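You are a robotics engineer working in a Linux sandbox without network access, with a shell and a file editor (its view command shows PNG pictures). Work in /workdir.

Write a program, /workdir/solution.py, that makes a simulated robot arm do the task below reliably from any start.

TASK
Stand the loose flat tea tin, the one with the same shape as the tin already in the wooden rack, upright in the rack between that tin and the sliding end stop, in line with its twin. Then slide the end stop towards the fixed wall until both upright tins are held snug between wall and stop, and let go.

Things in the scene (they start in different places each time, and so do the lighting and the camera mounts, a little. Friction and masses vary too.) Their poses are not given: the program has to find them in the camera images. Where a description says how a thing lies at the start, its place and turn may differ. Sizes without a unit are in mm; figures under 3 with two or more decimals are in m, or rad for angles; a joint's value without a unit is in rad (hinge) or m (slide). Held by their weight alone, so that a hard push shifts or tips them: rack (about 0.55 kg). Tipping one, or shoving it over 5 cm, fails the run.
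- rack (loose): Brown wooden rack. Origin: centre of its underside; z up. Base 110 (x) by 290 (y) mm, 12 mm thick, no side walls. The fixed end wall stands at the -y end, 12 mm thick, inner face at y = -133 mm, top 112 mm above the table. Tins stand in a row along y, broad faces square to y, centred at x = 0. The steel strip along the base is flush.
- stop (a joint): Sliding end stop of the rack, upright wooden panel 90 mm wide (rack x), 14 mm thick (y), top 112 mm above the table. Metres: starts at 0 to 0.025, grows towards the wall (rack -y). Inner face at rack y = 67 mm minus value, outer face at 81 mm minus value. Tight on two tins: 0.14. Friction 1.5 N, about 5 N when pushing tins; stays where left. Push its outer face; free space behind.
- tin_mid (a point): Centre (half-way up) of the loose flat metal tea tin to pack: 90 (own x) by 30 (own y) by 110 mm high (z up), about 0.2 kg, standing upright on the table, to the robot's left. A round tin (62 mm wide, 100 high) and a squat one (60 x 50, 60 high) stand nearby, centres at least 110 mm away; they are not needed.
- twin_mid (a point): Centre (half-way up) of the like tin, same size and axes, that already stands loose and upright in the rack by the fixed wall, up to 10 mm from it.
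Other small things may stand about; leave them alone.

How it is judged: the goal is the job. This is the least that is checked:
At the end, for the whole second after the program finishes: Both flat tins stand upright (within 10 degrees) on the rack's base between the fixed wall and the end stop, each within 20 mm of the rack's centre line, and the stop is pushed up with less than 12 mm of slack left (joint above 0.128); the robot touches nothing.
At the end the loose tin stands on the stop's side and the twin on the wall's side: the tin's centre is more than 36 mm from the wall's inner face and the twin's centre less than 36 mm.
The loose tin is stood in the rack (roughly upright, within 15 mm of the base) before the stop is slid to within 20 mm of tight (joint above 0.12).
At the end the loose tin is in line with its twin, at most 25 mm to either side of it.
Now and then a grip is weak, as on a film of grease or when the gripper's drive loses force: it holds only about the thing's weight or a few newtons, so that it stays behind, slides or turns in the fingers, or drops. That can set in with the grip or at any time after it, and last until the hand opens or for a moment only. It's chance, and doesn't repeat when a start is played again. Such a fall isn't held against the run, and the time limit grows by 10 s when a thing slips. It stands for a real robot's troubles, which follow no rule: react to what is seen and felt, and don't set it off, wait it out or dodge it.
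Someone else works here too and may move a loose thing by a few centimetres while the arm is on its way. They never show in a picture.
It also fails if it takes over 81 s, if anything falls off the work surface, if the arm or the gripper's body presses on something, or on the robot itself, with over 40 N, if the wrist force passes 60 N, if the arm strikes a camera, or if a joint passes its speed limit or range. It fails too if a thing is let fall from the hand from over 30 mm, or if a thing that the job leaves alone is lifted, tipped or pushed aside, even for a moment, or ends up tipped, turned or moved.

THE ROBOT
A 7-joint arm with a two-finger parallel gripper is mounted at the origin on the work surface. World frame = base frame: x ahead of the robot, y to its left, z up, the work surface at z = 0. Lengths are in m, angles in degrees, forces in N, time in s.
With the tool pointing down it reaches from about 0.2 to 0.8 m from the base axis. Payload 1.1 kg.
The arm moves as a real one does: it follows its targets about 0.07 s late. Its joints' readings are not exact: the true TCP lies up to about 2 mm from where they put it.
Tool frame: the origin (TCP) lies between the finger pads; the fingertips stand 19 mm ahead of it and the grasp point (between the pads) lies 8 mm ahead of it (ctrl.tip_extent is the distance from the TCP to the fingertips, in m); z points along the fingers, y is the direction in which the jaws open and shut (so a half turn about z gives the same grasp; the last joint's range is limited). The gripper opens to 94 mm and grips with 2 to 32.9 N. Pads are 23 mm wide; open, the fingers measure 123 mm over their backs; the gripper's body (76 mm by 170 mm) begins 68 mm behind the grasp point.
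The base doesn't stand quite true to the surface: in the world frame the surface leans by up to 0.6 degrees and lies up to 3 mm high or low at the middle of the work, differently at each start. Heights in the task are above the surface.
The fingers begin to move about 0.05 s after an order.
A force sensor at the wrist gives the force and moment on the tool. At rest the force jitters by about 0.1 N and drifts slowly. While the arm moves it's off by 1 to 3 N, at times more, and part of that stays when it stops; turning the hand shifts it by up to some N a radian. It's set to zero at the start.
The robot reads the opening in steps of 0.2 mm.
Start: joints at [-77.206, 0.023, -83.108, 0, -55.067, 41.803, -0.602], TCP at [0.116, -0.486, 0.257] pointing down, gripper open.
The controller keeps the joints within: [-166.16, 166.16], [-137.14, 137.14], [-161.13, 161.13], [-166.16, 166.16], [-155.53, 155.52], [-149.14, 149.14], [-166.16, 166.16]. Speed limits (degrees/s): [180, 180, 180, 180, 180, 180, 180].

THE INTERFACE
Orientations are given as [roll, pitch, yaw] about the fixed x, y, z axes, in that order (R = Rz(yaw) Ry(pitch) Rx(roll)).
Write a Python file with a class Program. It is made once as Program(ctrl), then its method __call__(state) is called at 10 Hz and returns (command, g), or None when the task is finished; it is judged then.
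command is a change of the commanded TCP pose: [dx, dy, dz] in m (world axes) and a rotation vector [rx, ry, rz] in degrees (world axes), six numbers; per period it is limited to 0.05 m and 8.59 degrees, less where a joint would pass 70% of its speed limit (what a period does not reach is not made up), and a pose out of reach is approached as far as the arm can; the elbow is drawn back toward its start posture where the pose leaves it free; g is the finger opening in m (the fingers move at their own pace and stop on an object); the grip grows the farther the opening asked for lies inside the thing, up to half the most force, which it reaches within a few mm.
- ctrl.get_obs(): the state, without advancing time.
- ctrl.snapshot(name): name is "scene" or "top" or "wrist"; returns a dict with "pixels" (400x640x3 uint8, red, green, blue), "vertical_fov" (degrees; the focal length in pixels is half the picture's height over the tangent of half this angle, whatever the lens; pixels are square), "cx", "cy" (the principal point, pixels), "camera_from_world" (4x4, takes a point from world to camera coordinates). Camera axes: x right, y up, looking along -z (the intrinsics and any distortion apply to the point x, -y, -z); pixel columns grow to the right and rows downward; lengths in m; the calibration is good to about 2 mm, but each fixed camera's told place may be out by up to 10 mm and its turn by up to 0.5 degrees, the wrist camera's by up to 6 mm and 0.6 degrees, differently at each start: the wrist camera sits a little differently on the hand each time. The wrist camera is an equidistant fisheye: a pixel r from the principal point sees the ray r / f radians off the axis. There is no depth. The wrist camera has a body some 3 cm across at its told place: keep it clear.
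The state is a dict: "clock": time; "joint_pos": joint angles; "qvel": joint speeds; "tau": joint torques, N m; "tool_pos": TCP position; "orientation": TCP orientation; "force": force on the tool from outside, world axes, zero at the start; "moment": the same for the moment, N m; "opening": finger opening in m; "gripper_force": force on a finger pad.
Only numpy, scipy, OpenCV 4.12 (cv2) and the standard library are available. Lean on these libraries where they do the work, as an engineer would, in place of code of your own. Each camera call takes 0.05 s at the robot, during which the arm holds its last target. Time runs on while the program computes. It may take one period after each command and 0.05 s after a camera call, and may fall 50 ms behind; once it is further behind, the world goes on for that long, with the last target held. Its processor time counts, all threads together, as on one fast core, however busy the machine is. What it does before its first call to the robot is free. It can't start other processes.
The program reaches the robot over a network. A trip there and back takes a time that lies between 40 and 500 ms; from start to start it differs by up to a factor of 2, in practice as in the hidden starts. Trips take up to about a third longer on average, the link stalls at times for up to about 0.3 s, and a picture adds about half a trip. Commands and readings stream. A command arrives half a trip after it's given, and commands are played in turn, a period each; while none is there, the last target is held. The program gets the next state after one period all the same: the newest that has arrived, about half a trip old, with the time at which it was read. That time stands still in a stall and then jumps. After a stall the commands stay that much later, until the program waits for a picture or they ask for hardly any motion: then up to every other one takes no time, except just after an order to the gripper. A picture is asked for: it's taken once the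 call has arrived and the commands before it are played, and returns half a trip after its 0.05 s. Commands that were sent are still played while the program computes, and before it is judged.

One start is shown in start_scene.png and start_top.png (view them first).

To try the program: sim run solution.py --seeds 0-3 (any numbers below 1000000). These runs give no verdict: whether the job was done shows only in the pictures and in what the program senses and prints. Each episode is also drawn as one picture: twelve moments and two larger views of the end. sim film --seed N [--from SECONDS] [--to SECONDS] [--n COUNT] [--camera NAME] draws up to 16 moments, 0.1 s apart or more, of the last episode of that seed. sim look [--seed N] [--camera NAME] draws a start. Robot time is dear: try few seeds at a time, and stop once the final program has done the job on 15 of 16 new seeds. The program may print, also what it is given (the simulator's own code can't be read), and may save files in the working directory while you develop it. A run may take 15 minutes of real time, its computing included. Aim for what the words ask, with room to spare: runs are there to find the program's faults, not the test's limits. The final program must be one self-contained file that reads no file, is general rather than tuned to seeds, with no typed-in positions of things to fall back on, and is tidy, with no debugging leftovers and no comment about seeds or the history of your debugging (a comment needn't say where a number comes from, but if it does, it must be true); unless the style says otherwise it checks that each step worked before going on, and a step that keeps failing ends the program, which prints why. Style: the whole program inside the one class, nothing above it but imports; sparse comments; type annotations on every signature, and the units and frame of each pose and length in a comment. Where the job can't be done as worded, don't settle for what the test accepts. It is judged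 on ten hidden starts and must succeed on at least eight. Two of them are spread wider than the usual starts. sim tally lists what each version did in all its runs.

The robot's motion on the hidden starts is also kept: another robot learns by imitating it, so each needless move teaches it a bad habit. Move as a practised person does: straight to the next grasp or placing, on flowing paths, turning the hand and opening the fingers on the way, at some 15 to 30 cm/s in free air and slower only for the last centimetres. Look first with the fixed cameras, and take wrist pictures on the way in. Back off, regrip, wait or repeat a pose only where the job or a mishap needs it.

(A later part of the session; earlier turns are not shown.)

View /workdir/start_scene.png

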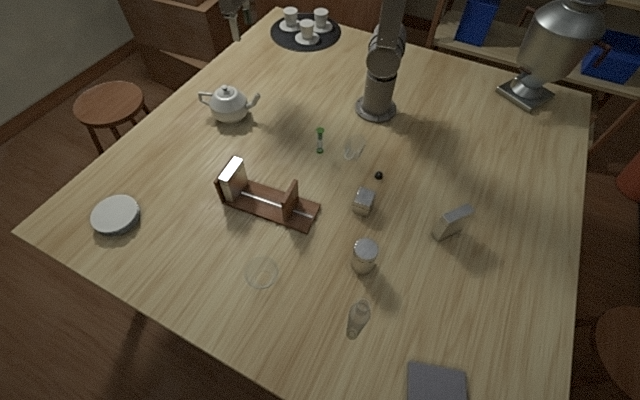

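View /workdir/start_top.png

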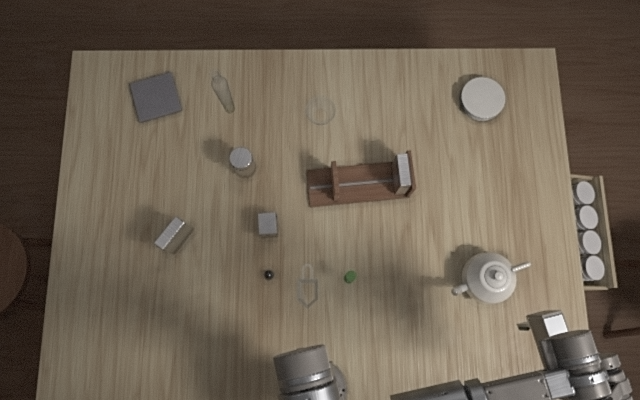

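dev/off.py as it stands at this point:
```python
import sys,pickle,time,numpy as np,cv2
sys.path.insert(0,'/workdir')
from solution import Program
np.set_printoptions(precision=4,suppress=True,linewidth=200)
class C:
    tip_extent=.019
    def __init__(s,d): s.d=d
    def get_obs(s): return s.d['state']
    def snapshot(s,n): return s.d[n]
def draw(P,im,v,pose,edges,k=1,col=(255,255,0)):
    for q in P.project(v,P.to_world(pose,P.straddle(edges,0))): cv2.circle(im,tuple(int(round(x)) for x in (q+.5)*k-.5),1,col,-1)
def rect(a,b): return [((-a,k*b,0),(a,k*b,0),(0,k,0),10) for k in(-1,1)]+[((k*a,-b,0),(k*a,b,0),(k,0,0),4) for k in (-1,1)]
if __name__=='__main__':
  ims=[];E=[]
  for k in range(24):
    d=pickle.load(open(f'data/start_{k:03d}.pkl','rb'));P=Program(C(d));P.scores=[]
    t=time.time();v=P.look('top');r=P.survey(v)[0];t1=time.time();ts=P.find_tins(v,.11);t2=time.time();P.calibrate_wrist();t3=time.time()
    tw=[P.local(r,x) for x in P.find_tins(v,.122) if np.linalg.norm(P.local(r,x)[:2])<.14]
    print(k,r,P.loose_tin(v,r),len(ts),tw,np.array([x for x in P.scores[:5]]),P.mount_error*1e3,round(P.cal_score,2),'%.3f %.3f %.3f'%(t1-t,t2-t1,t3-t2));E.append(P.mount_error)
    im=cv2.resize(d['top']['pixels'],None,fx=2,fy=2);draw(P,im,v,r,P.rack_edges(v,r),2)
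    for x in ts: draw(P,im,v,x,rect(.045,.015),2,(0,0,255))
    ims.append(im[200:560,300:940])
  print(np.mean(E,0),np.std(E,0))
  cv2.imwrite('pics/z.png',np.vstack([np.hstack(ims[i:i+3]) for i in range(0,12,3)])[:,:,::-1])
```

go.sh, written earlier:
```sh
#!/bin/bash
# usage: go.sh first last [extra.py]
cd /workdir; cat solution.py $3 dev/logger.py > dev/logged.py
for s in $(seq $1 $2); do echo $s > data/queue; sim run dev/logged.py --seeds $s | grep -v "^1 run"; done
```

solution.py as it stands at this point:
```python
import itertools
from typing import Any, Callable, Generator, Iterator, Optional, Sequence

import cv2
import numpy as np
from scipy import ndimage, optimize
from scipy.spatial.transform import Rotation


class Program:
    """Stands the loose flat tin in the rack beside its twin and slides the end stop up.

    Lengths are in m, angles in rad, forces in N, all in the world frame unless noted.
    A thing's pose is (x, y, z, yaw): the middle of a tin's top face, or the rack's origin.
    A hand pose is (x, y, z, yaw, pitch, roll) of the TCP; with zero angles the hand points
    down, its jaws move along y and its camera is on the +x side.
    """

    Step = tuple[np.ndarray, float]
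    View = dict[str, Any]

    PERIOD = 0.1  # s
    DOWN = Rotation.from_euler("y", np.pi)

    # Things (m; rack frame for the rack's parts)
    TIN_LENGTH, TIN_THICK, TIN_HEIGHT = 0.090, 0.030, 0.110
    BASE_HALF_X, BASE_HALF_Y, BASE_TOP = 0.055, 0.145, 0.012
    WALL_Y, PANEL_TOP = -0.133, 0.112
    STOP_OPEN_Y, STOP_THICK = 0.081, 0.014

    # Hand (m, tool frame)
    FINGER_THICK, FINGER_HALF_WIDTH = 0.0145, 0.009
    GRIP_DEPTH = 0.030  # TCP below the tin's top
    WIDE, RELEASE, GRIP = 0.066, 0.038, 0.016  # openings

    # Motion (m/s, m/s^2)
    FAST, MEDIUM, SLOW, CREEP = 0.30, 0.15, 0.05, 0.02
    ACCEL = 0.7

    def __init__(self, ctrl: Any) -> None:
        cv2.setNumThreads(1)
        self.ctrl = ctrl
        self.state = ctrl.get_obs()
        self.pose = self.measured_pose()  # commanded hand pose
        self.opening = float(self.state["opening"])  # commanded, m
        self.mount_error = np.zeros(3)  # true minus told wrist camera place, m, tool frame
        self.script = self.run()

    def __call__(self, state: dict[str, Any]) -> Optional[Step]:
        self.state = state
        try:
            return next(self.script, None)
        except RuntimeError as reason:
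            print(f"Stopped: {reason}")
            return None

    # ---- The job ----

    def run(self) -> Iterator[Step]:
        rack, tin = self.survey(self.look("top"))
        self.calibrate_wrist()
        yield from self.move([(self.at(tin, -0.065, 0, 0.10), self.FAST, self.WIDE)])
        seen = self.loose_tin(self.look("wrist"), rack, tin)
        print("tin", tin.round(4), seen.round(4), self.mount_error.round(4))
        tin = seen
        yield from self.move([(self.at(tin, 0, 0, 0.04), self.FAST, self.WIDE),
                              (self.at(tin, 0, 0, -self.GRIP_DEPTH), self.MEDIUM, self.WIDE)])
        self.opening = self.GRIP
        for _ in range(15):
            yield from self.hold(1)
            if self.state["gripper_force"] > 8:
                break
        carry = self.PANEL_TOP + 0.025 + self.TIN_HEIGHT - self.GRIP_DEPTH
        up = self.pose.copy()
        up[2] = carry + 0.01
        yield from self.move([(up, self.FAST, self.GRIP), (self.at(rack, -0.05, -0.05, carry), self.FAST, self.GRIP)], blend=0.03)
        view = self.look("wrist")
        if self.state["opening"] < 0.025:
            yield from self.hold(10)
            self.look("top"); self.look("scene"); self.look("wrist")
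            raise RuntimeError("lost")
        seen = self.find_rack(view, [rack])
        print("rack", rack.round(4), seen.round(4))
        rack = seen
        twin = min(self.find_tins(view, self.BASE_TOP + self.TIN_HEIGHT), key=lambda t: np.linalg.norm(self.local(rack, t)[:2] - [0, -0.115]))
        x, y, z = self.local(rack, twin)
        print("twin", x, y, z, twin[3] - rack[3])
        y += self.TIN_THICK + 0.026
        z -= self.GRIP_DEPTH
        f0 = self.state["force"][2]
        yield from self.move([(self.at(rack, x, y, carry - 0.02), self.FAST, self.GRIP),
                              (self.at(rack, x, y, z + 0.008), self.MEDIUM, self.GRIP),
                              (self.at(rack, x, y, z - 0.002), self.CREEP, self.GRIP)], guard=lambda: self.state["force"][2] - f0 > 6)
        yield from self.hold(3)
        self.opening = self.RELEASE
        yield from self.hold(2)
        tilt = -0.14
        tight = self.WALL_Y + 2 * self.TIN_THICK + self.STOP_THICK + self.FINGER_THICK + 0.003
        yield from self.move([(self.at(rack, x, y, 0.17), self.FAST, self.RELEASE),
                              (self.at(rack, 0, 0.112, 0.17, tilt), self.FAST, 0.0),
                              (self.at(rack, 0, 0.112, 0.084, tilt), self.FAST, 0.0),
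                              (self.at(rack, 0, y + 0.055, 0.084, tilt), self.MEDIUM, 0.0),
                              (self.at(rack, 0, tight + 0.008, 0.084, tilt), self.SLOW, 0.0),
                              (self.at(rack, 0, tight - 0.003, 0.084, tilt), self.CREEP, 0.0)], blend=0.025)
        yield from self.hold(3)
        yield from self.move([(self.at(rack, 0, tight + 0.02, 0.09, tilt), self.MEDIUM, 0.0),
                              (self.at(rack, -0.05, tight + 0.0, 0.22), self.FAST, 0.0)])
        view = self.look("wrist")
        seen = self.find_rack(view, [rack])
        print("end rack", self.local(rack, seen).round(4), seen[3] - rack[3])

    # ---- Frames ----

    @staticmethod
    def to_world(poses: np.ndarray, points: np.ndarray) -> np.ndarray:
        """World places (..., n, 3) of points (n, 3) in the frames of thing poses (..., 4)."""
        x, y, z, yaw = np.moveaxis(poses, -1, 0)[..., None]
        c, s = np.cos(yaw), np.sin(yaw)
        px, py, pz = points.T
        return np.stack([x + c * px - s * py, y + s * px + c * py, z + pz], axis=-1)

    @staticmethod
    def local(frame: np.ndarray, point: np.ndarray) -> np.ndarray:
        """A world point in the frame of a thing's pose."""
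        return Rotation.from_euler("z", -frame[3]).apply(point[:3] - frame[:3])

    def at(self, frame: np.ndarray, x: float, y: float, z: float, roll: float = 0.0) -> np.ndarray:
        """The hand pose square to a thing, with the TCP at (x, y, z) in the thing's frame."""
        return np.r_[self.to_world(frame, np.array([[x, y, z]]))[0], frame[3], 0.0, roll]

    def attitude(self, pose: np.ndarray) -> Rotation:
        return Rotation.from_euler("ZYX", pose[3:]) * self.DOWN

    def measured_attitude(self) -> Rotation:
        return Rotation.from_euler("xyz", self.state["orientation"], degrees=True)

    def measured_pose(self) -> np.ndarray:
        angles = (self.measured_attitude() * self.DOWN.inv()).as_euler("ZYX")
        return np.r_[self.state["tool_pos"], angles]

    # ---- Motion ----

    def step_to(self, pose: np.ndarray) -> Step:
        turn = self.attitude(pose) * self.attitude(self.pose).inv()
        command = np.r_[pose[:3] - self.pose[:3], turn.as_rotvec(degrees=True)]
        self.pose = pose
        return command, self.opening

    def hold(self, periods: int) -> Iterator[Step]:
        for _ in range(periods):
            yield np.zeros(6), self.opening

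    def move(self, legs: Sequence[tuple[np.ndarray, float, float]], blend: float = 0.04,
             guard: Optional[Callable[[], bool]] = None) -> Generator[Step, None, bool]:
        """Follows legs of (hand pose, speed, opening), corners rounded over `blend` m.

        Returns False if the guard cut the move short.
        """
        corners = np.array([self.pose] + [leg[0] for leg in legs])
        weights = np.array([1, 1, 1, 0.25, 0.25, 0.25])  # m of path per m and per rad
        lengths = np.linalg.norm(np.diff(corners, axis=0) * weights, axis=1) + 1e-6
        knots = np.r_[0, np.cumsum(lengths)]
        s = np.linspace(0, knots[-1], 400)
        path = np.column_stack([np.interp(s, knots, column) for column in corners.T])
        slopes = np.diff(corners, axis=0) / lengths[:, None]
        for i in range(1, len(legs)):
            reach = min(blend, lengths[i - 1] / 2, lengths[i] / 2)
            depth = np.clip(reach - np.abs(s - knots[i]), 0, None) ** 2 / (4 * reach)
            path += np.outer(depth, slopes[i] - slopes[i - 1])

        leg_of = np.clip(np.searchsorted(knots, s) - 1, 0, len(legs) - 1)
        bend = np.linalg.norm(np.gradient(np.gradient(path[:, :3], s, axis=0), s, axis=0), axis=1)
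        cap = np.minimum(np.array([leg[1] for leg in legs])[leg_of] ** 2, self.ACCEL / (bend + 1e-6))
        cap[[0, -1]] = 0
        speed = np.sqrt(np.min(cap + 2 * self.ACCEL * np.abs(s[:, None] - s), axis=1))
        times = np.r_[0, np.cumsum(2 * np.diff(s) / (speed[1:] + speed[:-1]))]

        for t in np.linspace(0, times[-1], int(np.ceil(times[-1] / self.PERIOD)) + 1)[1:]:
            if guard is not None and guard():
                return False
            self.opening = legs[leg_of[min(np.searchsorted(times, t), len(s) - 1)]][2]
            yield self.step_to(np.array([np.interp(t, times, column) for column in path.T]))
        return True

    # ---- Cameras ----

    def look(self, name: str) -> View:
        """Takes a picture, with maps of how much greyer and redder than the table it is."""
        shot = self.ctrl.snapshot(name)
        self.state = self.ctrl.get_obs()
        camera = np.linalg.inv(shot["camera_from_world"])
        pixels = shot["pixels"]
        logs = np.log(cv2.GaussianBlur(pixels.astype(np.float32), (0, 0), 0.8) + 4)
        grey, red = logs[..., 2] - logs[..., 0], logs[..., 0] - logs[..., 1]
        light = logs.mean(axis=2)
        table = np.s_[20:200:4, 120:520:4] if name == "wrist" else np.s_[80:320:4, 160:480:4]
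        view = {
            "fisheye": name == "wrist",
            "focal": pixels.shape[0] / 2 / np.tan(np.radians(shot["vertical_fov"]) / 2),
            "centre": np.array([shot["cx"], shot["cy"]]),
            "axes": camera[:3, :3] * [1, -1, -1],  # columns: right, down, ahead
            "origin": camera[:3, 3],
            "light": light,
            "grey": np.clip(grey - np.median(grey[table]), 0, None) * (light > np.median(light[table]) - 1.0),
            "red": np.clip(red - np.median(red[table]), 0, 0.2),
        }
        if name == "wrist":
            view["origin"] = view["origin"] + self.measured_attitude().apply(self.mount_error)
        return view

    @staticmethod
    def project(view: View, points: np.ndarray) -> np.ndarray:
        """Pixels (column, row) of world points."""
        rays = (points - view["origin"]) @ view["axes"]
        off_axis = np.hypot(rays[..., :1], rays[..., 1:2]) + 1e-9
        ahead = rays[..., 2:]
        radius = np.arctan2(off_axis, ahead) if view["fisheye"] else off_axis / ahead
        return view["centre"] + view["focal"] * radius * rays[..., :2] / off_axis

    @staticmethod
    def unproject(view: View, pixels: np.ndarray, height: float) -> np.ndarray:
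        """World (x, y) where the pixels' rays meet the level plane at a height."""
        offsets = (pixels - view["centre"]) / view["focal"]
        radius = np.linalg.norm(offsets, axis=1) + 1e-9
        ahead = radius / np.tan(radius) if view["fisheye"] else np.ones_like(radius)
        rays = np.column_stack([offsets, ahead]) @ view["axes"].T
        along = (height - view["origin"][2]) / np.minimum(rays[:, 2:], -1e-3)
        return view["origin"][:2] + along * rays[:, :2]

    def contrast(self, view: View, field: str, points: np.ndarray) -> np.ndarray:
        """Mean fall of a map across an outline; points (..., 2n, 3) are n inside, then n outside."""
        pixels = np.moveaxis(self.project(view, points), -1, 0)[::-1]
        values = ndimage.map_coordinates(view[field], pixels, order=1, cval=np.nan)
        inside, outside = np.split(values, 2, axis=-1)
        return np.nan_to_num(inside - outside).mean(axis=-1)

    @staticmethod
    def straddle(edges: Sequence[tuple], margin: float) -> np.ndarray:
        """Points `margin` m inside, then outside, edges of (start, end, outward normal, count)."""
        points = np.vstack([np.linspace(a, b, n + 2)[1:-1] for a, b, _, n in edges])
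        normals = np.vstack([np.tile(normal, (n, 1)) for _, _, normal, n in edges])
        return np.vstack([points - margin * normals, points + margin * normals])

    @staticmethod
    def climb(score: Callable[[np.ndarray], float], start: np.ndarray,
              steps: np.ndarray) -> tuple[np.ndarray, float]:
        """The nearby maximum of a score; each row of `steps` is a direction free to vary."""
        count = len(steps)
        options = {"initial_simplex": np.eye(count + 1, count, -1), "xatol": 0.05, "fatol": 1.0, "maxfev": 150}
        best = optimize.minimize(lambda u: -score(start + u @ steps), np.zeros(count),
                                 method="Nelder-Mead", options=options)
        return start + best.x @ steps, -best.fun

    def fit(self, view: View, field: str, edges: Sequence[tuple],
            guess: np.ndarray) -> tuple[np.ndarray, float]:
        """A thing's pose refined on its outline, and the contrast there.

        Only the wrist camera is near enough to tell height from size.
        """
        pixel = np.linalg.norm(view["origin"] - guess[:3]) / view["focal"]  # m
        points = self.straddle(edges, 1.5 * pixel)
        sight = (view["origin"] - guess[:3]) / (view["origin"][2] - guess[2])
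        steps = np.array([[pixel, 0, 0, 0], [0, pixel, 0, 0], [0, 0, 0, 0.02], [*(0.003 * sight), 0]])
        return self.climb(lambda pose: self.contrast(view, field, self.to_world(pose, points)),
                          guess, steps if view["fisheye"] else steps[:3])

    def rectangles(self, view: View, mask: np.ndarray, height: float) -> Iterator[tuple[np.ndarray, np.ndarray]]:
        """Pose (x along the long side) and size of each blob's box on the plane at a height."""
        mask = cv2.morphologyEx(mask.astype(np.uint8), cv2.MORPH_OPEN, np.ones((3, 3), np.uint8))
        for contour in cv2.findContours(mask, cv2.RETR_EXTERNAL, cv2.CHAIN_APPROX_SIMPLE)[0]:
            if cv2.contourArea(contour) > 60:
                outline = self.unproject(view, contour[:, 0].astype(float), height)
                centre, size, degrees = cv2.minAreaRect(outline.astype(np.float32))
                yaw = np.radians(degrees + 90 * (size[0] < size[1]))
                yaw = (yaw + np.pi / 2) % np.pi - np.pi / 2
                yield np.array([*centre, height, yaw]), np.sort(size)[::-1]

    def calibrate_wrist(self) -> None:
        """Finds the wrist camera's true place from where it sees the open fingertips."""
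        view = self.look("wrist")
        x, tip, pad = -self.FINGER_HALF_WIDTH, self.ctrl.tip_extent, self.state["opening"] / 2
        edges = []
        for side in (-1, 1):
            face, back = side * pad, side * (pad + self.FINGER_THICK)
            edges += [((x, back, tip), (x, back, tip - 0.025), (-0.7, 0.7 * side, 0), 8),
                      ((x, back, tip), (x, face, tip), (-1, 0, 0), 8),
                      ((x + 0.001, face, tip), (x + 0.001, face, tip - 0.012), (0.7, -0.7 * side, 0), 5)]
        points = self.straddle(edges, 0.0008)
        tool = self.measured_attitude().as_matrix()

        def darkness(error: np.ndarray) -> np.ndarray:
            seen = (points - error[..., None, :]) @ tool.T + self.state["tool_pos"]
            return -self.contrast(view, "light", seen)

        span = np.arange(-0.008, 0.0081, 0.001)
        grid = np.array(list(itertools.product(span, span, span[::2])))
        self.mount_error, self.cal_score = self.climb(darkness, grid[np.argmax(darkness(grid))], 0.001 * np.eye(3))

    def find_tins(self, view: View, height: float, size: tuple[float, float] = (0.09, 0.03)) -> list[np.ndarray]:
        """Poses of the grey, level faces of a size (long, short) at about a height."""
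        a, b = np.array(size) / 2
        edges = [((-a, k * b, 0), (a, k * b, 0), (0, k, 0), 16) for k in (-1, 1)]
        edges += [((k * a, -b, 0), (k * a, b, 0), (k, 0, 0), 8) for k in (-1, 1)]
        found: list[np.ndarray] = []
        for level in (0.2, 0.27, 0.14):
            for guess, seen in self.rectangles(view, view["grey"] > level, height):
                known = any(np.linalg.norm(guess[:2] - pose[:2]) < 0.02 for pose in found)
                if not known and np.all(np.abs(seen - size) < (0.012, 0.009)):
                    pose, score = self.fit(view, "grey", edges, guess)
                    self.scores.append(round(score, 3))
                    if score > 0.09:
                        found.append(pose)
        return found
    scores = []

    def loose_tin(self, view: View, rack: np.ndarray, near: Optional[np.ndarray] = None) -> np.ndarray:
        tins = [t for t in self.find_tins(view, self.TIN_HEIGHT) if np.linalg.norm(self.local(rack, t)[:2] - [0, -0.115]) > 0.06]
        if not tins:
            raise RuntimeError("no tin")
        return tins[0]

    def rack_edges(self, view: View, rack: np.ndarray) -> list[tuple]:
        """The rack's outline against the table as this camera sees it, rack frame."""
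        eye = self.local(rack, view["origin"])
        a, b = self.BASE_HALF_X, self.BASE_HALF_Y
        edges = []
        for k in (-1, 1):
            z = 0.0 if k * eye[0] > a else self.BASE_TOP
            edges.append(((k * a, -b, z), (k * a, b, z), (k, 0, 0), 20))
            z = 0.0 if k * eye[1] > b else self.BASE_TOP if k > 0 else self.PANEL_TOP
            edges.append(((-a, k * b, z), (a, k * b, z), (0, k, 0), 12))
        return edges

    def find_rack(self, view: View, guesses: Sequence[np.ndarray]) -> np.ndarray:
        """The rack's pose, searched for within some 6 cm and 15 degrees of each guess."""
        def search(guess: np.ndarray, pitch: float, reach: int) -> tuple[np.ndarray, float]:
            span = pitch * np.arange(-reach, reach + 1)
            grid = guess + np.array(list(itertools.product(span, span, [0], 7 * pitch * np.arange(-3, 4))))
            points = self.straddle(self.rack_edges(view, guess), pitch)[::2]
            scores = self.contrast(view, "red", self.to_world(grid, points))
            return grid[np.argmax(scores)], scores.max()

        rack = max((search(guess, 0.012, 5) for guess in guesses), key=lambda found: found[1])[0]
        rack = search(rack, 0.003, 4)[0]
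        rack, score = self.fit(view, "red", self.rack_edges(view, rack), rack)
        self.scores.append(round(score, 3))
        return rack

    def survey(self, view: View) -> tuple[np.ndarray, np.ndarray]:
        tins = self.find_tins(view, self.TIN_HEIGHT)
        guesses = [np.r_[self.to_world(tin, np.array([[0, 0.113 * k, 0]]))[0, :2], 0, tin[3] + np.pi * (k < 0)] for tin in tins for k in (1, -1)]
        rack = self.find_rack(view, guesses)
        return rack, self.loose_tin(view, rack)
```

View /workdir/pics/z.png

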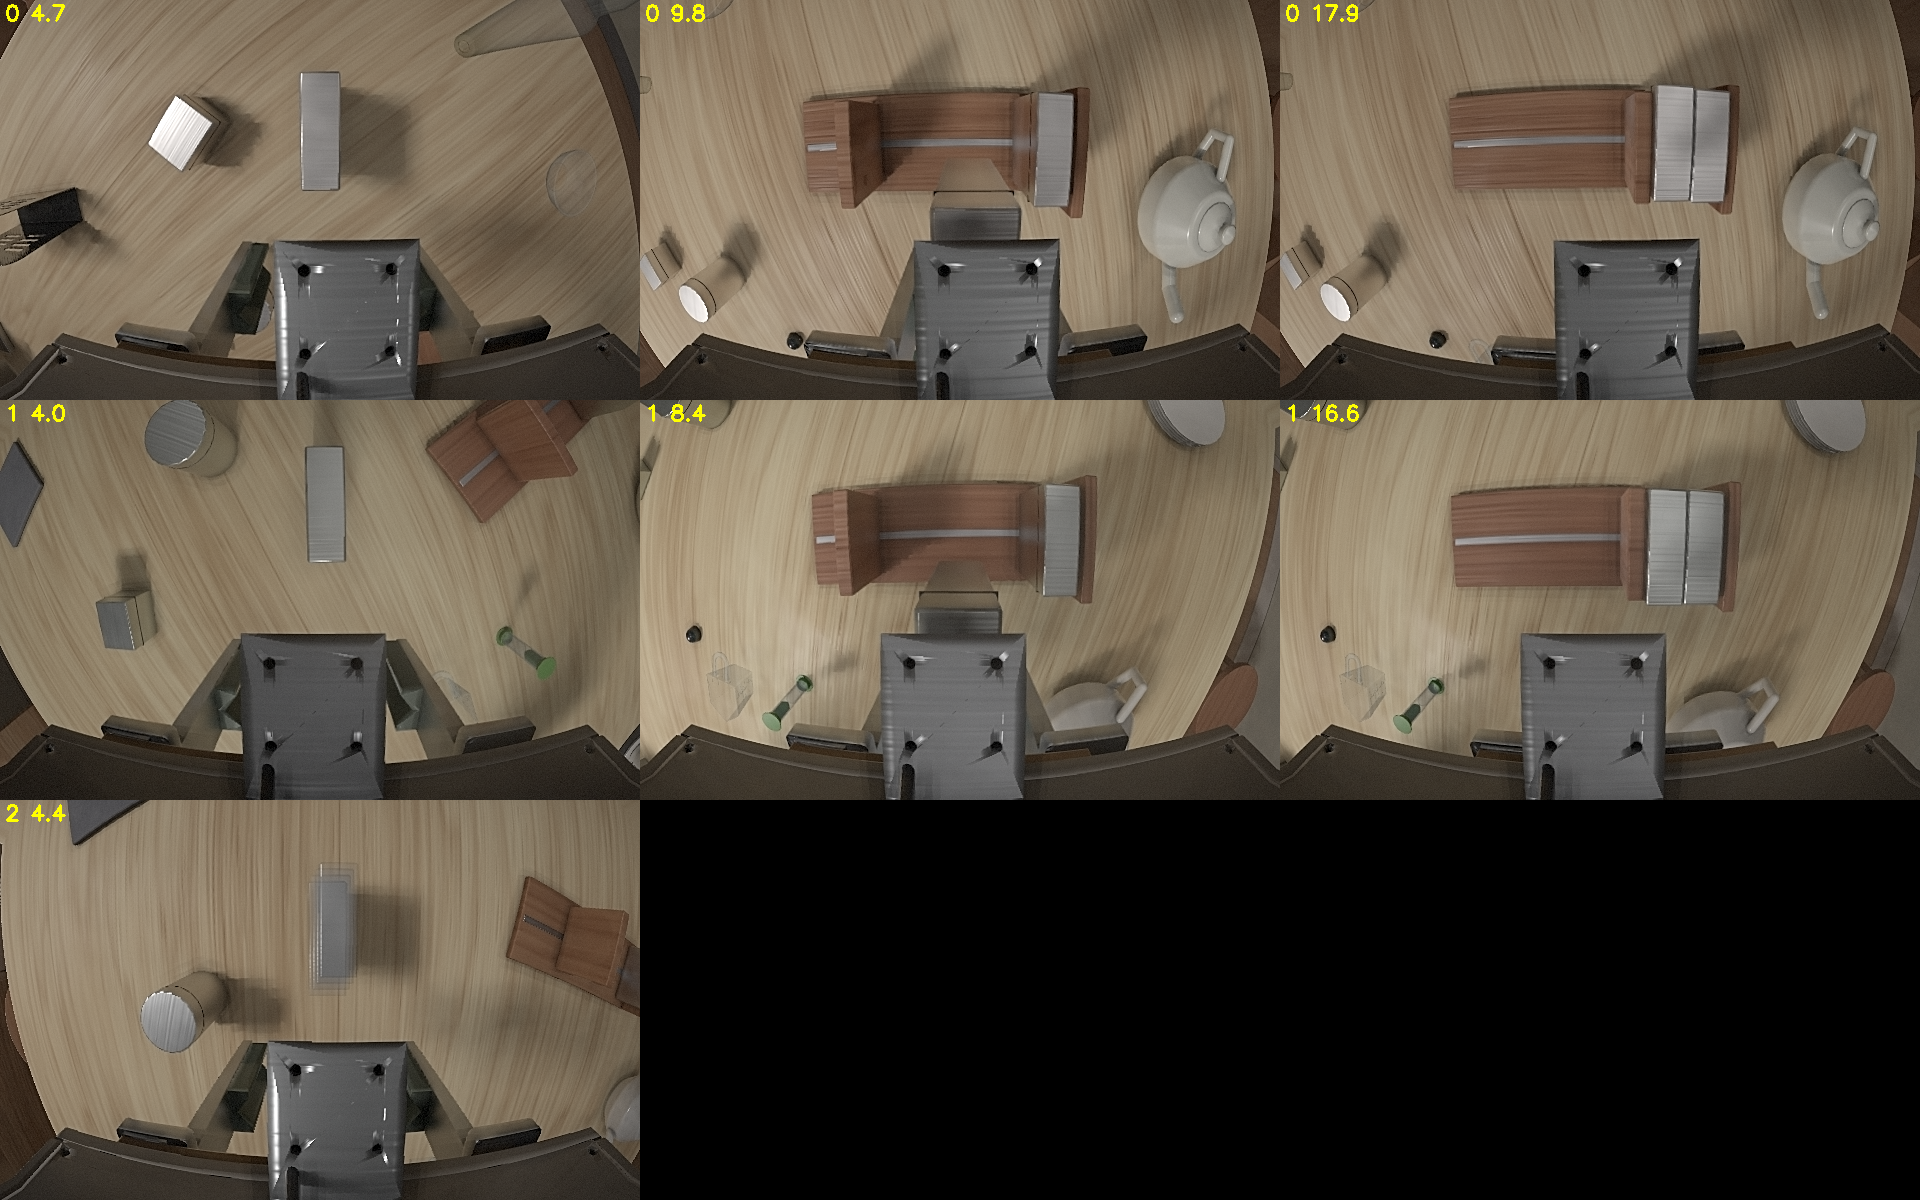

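```bash
cd /workdir; cat > dev/ov.py <<'E'
import sys; sys.path.insert(0,'dev')
from off import *
ims=[]
for k in sys.argv[1:]:
    log,pics=pickle.load(open(f'data/run_{k}.pkl','rb'))
    c=C({'state':log[0][0],'top':pics[0][1],'wrist':pics[1][1]});P=Program(c);r,t=P.survey(P.look('top'));P.calibrate_wrist()
    for n,shot,s,p in pics[3:]:
        c.d={'state':s,n:shot};v=P.look(n);P.scores=[];r=P.find_rack(v,[r]);K=3
        im=cv2.resize(shot['pixels'],None,fx=K,fy=K,interpolation=cv2.INTER_CUBIC);draw(P,im,v,r,P.rack_edges(v,r),K)
        for x in P.find_tins(v,.122): draw(P,im,v,x,rect(.045,.015),K,(0,0,255)); print(' tin',P.local(r,x))
        for x in P.find_tins(v,.122,(.09,.06)): draw(P,im,v,x,rect(.045,.03),K,(0,255,255)); print(' pair',P.local(r,x),x[3]-r[3])
        print(k,r,P.scores)
        ims.append(im[60*K:250*K,150*K:480*K])
cv2.imwrite('pics/z.png',np.vstack([np.hstack(ims[i:i+2]) for i in range(0,len(ims),2)])[:,:,::-1])
E
python3 dev/ov.py 0 1
```

View /workdir/pics/z.png

```text
 tin [ 0.0038 -0.1161  0.1135]
0 [ 0.5291 -0.1725  0.0003 -0.2901] [np.float64(0.081), np.float64(0.203)]
 pair [ 0.0039 -0.104   0.1168] 0.002425602869675636
0 [ 0.5289 -0.1741  0.0006 -0.2892] [np.float64(0.08), np.float64(0.209)]
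 tin [-0.0001 -0.1126  0.1188]
1 [ 0.5407 -0.2302 -0.0023  0.2762] [np.float64(0.076), np.float64(0.189), np.float64(0.047)]
 pair [-0.0006 -0.0959  0.1219] 0.0008869363662191709
1 [ 0.5459 -0.2394 -0.0015  0.2749] [np.float64(0.077), np.float64(0.049), np.float64(0.185)]
```

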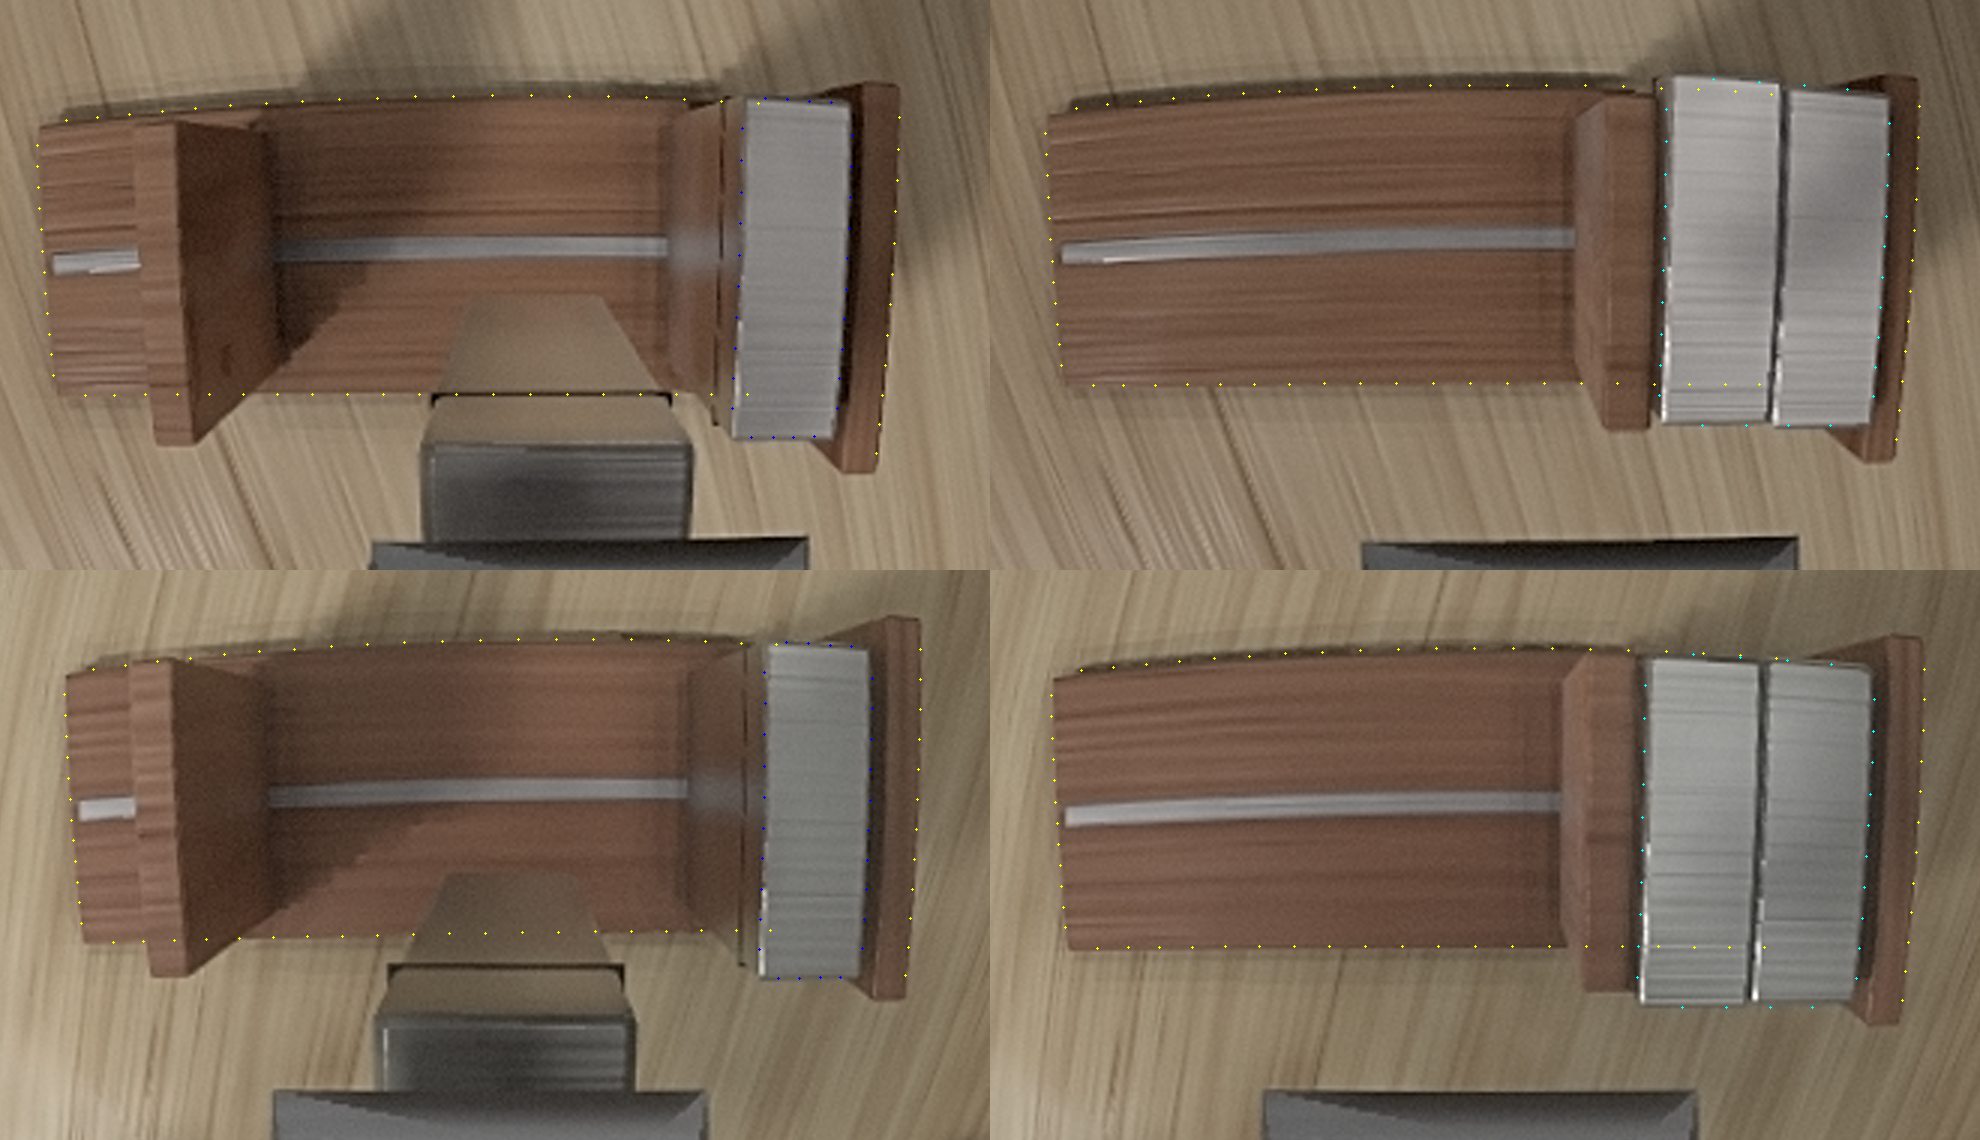

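```bash
cd /workdir; python3 - <<'E'
s=open('solution.py').read()
a=s.index("    # ---- The job ----"); b=s.index("    # ---- Frames ----")
s=s[:a]+'''    # ---- The job ----

    def run(self) -> Iterator[Step]:
        tin = self.survey(self.look("top"))
        self.calibrate_wrist()
        for _ in range(self.TRIES):
            if (yield from self.pick(tin)) and (yield from self.place()):
                break
            tin = yield from self.recover()
        else:
            raise RuntimeError("the tin could not be brought into the rack")
        for _ in range(self.TRIES):
            yield from self.push_stop()
            if self.is_snug():
                return
        raise RuntimeError("the end stop does not close up")

    def recover(self) -> Generator[Step, None, np.ndarray]:
        yield from self.hold(10)
        self.look("wrist"); self.look("top"); self.look("scene")
        raise RuntimeError("lost")

    def pick(self, tin: np.ndarray) -> Generator[Step, None, bool]:
        """Looks at the tin from close by and grips it across its thickness."""
        yield from self.move([(self.at(tin, -0.07, 0, 0.06), self.FAST, self.WIDE)])
        for _ in range(self.TRIES):
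            seen = self.track_face(self.look("wrist"), tin, self.LID)
            if seen is not None:
                break
        else:
            return False
        print("tin", tin.round(4), seen.round(4), self.scores[-1])
        tin = seen
        legs = [(self.at(tin, -0.005, 0, 0.025), self.FAST, self.WIDE),
                (self.at(tin, 0, 0, -self.GRIP_DEPTH), self.MEDIUM, self.WIDE)]
        if not (yield from self.move(legs, guard=self.resisted(self.UP, 8.0))):
            return False
        self.opening = self.GRIP
        for _ in range(15):
            yield from self.hold(1)
            if self.state["opening"] < self.TIN_THICK + 0.002:
                break
        return not self.is_empty()

    def is_empty(self) -> bool:
        return self.state["opening"] < self.TIN_THICK - 0.004

    def place(self) -> Generator[Step, None, bool]:
        """Carries the tin over the stop and stands it a finger's room from its twin."""
        seated = self.BASE_TOP + self.TIN_HEIGHT - self.GRIP_DEPTH  # TCP height, rack frame
        carry = seated + self.PANEL_TOP + 0.025
        lifted = np.r_[self.pose[:2], carry, self.pose[3:]]
        legs = [(lifted, self.FAST, self.GRIP), (self.at(self.rack, -0.05, -0.055, carry), self.FAST, self.GRIP)]
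        if not (yield from self.move(legs, guard=self.is_empty)):
            return False
        view = self.look("wrist")
        self.rack = self.find_rack(view, [self.rack])
        guess = self.at(self.rack, 0, self.WALL_Y + 0.02, self.BASE_TOP + self.TIN_HEIGHT)[:4]
        twin = self.track_face(view, guess, self.LID)
        if twin is None:
            raise RuntimeError("the twin is not standing in the rack")
        x, y, _ = self.local(self.rack, twin)
        print("rack", self.rack.round(4), "twin", round(x, 4), round(y, 4), self.scores[-2:])
        x, y = np.clip(x, -0.01, 0.01), y + self.TIN_THICK + self.FINGER_ROOM
        self.tin_y = y
        legs = [(self.at(self.rack, x, y, carry - 0.02), self.FAST, self.GRIP),
                (self.at(self.rack, x, y, seated + 0.005), self.MEDIUM, self.GRIP),
                (self.at(self.rack, x, y, seated - 0.008), self.CREEP, self.GRIP)]
        landed = self.resisted(self.UP, 4.0)
        yield from self.move(legs, guard=lambda: self.is_empty() or landed())
        if self.is_empty():
            return False
        print("landed", landed(), round(self.state["tool_pos"][2] - self.rack[2] - seated, 4))
        self.opening = self.RELEASE
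        yield self.step_to(np.r_[self.pose[:2], max(self.pose[2], self.state["tool_pos"][2]), self.pose[3:]])
        yield from self.hold(1)
        return True

    def push_stop(self) -> Iterator[Step]:
        """Slides the stop up with the shut fingers and withdraws to look at the result.

        The hand leans so that its tip pushes low, and sinks as it goes so that finger
        friction presses the rack onto the table, where it might otherwise slide.
        """
        def behind(face: float, z: float) -> np.ndarray:
            return self.at(self.rack, 0, face + self.TIP_REACH, z, self.LEAN)

        start = self.STOP_OPEN_Y + 0.015
        meets_tin = self.tin_y + self.TIN_THICK / 2 + self.STOP_THICK
        tight = self.WALL_Y + 2 * self.TIN_THICK + self.STOP_THICK
        lifted = np.r_[self.pose[:2], max(self.pose[2], 0.17), self.pose[3:]]
        yield from self.move([(lifted, self.FAST, self.opening),
                              (behind(start, 0.17), self.FAST, 0.0),
                              (behind(start, 0.11), self.FAST, 0.0),
                              (behind(meets_tin + 0.005, 0.096), self.MEDIUM, 0.0),
                              (behind(tight + 0.004, 0.087), self.SLOW, 0.0),
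                              (behind(tight - 0.003, 0.085), self.CREEP, 0.0)], blend=0.025)
        yield from self.hold(1)
        yield from self.move([(behind(tight + 0.02, 0.09), self.MEDIUM, 0.0),
                              (self.at(self.rack, -0.04, tight, 0.19), self.FAST, 0.0)])

    def is_snug(self) -> bool:
        view = self.look("wrist")
        old = self.rack
        self.rack = self.find_rack(view, [self.rack])
        ys = np.arange(self.WALL_Y - 0.01, self.STOP_OPEN_Y, 0.0005)
        xs = np.array([-0.03, -0.02, 0.02, 0.03])
        points = np.array(list(itertools.product(xs, ys, [self.BASE_TOP + self.TIN_HEIGHT])))
        grey = self.sample(view, "grey", self.to_world(self.rack, points)).reshape(len(xs), -1)
        lids = ys[np.median(grey, axis=0) > 0.17]
        print("end", self.local(old, self.rack).round(4), lids.min(), lids.max(), len(lids) / 2)
        return True

'''+s[b:]
s=s.replace('''    def move(self, legs''','''    def resisted(self, direction: np.ndarray, limit: float) -> Callable[[], bool]:
        """A test for the force on the hand having grown by `limit` N along a direction."""
        before = self.state["force"].copy()
        return lambda: bool((self.state["force"] - before) @ direction > limit)

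    def move(self, legs''')
s=s.replace('''    def contrast(self, view: View, field: str, points: np.ndarray) -> np.ndarray:
        """Mean fall of a map across an outline; points (..., 2n, 3) are n inside, then n outside."""
        pixels = np.moveaxis(self.project(view, points), -1, 0)[::-1]
        values = ndimage.map_coordinates(view[field], pixels, order=1, cval=np.nan)
        inside, outside = np.split(values, 2, axis=-1)
''','''    def sample(self, view: View, field: str, points: np.ndarray) -> np.ndarray:
        """A map's values at world points, NaN where they are out of sight."""
        pixels = np.moveaxis(self.project(view, points), -1, 0)[::-1]
        return ndimage.map_coordinates(view[field], pixels, order=1, cval=np.nan)

    def contrast(self, view: View, field: str, points: np.ndarray) -> np.ndarray:
        """Mean fall of a map across an outline; points (..., 2n, 3) are n inside, then n outside."""
        inside, outside = np.split(self.sample(view, field, points), 2, axis=-1)
''')
s=s.replace('''.apply(self.mount_error)
''','''.apply(self.mount_error)
            for field in ("grey", "red"):
                for part in self.HAND_IN_VIEW:
                    view[field][part] = np.nan
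''')
a=s.index("    def fit(self"); b=s.index("    def rectangles(")
s=s[:a]+'''    def search(self, view: View, field: str, edges: Sequence[tuple], guess: np.ndarray,
               pitch: float, turn: float, reach: int) -> tuple[np.ndarray, float]:
        """The best pose and its contrast on a grid of `reach` steps (pitch m, turn rad) each way."""
        steps = np.arange(-reach, reach + 1)
        grid = guess + np.array(list(itertools.product(pitch * steps, pitch * steps, [0], turn * np.arange(-3, 4))))
        scores = self.contrast(view, field, self.to_world(grid, self.straddle(edges, pitch)[::2]))
        return grid[np.argmax(scores)], scores.max()

    def fit(self, view: View, field: str, edges: Sequence[tuple], guess: np.ndarray,
            free_height: bool = False) -> tuple[np.ndarray, float]:
        """A thing's pose refined on its outline, and the contrast there."""
        pixel = np.linalg.norm(view["origin"] - guess[:3]) / view["focal"]  # m
        points = self.straddle(edges, 1.5 * pixel)
        sight = (view["origin"] - guess[:3]) / (view["origin"][2] - guess[2])
        steps = np.array([[pixel, 0, 0, 0], [0, pixel, 0, 0], [0, 0, 0, 0.02], [*(0.003 * sight), 0]])
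        return self.climb(lambda pose: self.contrast(view, field, self.to_world(pose, points)),
                          guess, steps if free_height else steps[:3])

'''+s[b:]
a=s.index("    def find_tins("); b=s.index("    def rack_edges(")
s=s[:a]+'''    @staticmethod
    def face_edges(size: tuple[float, float]) -> list[tuple]:
        """The outline of a level face of a size (long, short), in its own frame."""
        a, b = np.array(size) / 2
        return ([((-a, k * b, 0), (a, k * b, 0), (0, k, 0), 16) for k in (-1, 1)]
                + [((k * a, -b, 0), (k * a, b, 0), (k, 0, 0), 8) for k in (-1, 1)])

    def find_faces(self, view: View, size: tuple[float, float], height: float) -> list[np.ndarray]:
        """Poses of all grey, level faces of a size (long, short) at a height."""
        found: list[np.ndarray] = []
        for level in (0.2, 0.27, 0.14):
            for guess, seen in self.rectangles(view, view["grey"] > level, height):
                known = any(np.linalg.norm(guess[:2] - pose[:2]) < 0.02 for pose in found)
                if not known and np.all(np.abs(seen - size) < (0.012, 0.009)):
                    pose, score = self.fit(view, "grey", self.face_edges(size), guess)
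                    self.scores.append(round(float(score), 3))
                    if score > 0.09:
                        found.append(pose)
        return found
    scores = []

    def track_face(self, view: View, guess: np.ndarray, size: tuple[float, float]) -> Optional[np.ndarray]:
        """The pose of a grey, level face within some 6 cm of a guess; it may be partly hidden."""
        edges = self.face_edges(size)
        pose = self.search(view, "grey", edges, guess, 0.007, 0.15, 9)[0]
        pose = self.search(view, "grey", edges, pose, 0.002, 0.04, 4)[0]
        pose, score = self.fit(view, "grey", edges, pose)
        self.scores.append(round(float(score), 3))
        return pose if score > 0.09 else None

'''+s[b:]
a=s.index("    def find_rack(")
s=s[:a]+'''    def find_rack(self, view: View, guesses: Sequence[np.ndarray]) -> np.ndarray:
        """The rack's pose, within some 6 cm of one of the guesses."""
        coarse = [self.search(view, "red", self.rack_edges(view, g), g, 0.012, 0.08, 5) for g in guesses]
        rack = max(coarse, key=lambda found: found[1])[0]
        rack = self.search(view, "red", self.rack_edges(view, rack), rack, 0.003, 0.02, 4)[0]
        rack, score = self.fit(view, "red", self.rack_edges(view, rack), rack, free_height=view["fisheye"])
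        self.scores.append(round(float(score), 3))
        return rack

    def survey(self, view: View) -> np.ndarray:
        tins = self.find_faces(view, self.LID, self.TIN_HEIGHT)
        guesses = [np.r_[self.to_world(tin, np.array([[0, 0.113 * k, 0]]))[0, :2], 0, tin[3] + np.pi * (k < 0)] for tin in tins for k in (1, -1)]
        self.rack = self.find_rack(view, guesses)
        return max(tins, key=lambda tin: np.linalg.norm(self.local(self.rack, tin)[:2] - [0, -0.115]))
'''
s=s.replace('''    DOWN = Rot''','''    TRIES = 3
    UP = np.array([0.0, 0.0, 1.0])
    DOWN = Rot''').replace('''    BASE_HALF_X,''','''    LID = (TIN_LENGTH, TIN_THICK)
    BASE_HALF_X,''',1).replace('''    WIDE, RELEASE, GRIP = 0.066,''','''    FINGER_ROOM = 0.026  # left between the tins for letting go
    LEAN, TIP_REACH = -0.14, 0.0175
    HAND_IN_VIEW = (np.s_[200:, 225:425], np.s_[222:, 130:520], np.s_[310:, :])  # wrist picture, pixels
    WIDE, RELEASE, GRIP = 0.074,''').replace("GRIP_DEPTH = 0.030","GRIP_DEPTH = 0.026")
open('solution.py','w').write(s)
E
dev/go.sh 1 8
```

```text
seed 1: ran (17.1 s, 0.12 s of it while the program computed)
  peaks (forces smoothed over 0.04 s; joint_speed as a share of its limit): {'wrist_N': 17.51, 'joint_speed': 0.32}
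  printed:
    tin [ 0.5312  0.0713  0.11   -0.4567] [ 0.5427  0.057   0.11   -0.3937] 0.092
    rack [ 0.5405 -0.2302 -0.0025  0.2697] twin 0.0007 -0.1115 [0.079, 0.188]
    landed True 0.0034
    end [ 0.0014 -0.0025  0.0004] -0.133 -0.1315 2.0
seed 1 drawn, picture: /workdir/pics/film_29_1.png
seed 2: ran (17.57 s, 0.1 s of it while the program computed)
  peaks (forces smoothed over 0.04 s; joint_speed as a share of its limit): {'wrist_N': 16.84, 'joint_speed': 0.23}; upsets: ['tin was moved 19 mm at 3.8 s']
  printed:
    tin [0.6256 0.1778 0.11   0.0041] [0.6318 0.1668 0.11   0.0275] 0.13
    rack [ 0.6121 -0.2063 -0.005  -0.2437] twin 0.0007 -0.1155 [0.094, 0.179]
    landed True 0.003
    end [ 0.001  -0.0037  0.0001] -0.1325 -0.1245 8.5
seed 2 drawn, picture: /workdir/pics/film_30_2.png
seed 3: ran (18.04 s, 0.05 s of it while the program computed)
  peaks (forces smoothed over 0.04 s; joint_speed as a share of its limit): {'wrist_N': 16.23, 'joint_speed': 0.28}; upsets: ['tin was moved 25 mm at 3.5 s']
  printed:
    tin [0.557  0.2914 0.11   0.0213] [0.5408 0.3219 0.11   0.0238] 0.117
    rack [ 0.5599 -0.2624 -0.0052  0.0562] twin -0.0019 -0.1134 [0.058, 0.178]
    landed True 0.0069
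    end [ 0.0007 -0.0007 -0.0004] -0.1335 -0.1255 8.5
seed 3 drawn, picture: /workdir/pics/film_31_3.png
seed 4: ran (16.93 s, 0.06 s of it while the program computed)
  peaks (forces smoothed over 0.04 s; joint_speed as a share of its limit): {'wrist_N': 14.75, 'joint_speed': 0.23}
  printed:
    tin [ 0.628   0.1247  0.11   -0.0325] [ 0.6357  0.1283  0.11   -0.0334] 0.147
    rack [ 0.5608 -0.2472  0.0006 -0.2409] twin -0.0013 -0.1114 [0.076, 0.199]
    landed True 0.0021
    end [ 0.0003 -0.0035  0.0003] -0.1325 -0.1265 6.5
seed 4 drawn, picture: /workdir/pics/film_32_4.png
seed 5: ran (18.55 s)
  peaks (forces smoothed over 0.04 s; joint_speed as a share of its limit): {'wrist_N': 13.6, 'joint_speed': 0.35}
  printed:
    tin [ 0.4787  0.4176  0.11   -0.1028] [ 0.4771  0.4213  0.11   -0.1183] 0.161
    rack [ 0.4969 -0.0918 -0.0007 -0.1324] twin -0.002 -0.1143 [0.056, 0.201]
    landed False -0.0026
    end [ 0.0012 -0.0024 -0.0004] -0.133 -0.07399999999999995 59.5
seed 5 drawn, picture: /workdir/pics/film_33_5.png
seed 6: ran (17.02 s, 0.05 s of it while the program computed)
  peaks (forces smoothed over 0.04 s; joint_speed as a share of its limit): {'wrist_N': 12.93, 'joint_speed': 0.25}
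  printed:
    tin [ 0.5566  0.0847  0.11   -0.423 ] [ 0.557   0.0903  0.11   -0.4051] 0.131
    rack [ 0.5187 -0.2296 -0.0025 -0.0733] twin 0.0021 -0.112 [0.068, 0.198]
    landed True 0.0032
    end [ 0.0014 -0.0015 -0.0003] -0.1325 -0.123 10.0
seed 6 drawn, picture: /workdir/pics/film_34_6.png
seed 7: ran (16.15 s, 0.05 s of it while the program computed)
  peaks (forces smoothed over 0.04 s; joint_speed as a share of its limit): {'wrist_N': 11.12, 'joint_speed': 0.31}
  printed:
    tin [ 0.5376  0.0659  0.11   -0.6705] [ 0.538   0.07    0.11   -0.6673] 0.172
    rack [ 0.6497 -0.1259 -0.0019 -0.1471] twin 0.004 -0.117 [0.052, 0.197]
    landed True 0.0009
    end [ 0.0015 -0.0015 -0.0005] -0.1325 -0.126 7.0
seed 7 drawn, picture: /workdir/pics/film_35_7.png
seed 8: ran (17.92 s, 0.15 s of it while the program computed)
  peaks (forces smoothed over 0.04 s; joint_speed as a share of its limit): {'wrist_N': 18.93, 'joint_speed': 0.25}; upsets: ['tin was moved 16 mm at 4.2 s']
  printed:
    tin [ 0.6106  0.2341  0.11   -0.0336] [ 0.6212  0.2565  0.11   -0.0036] 0.168
    rack [ 0.5364 -0.061   0.0051  0.176 ] twin -0.0016 -0.1136 [0.072, 0.2]
    landed True 0.0008
    end [ 0.0005 -0.002   0.0004] -0.132 -0.1285 4.0
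seed 8 drawn, picture: /workdir/pics/film_36_8.png
```

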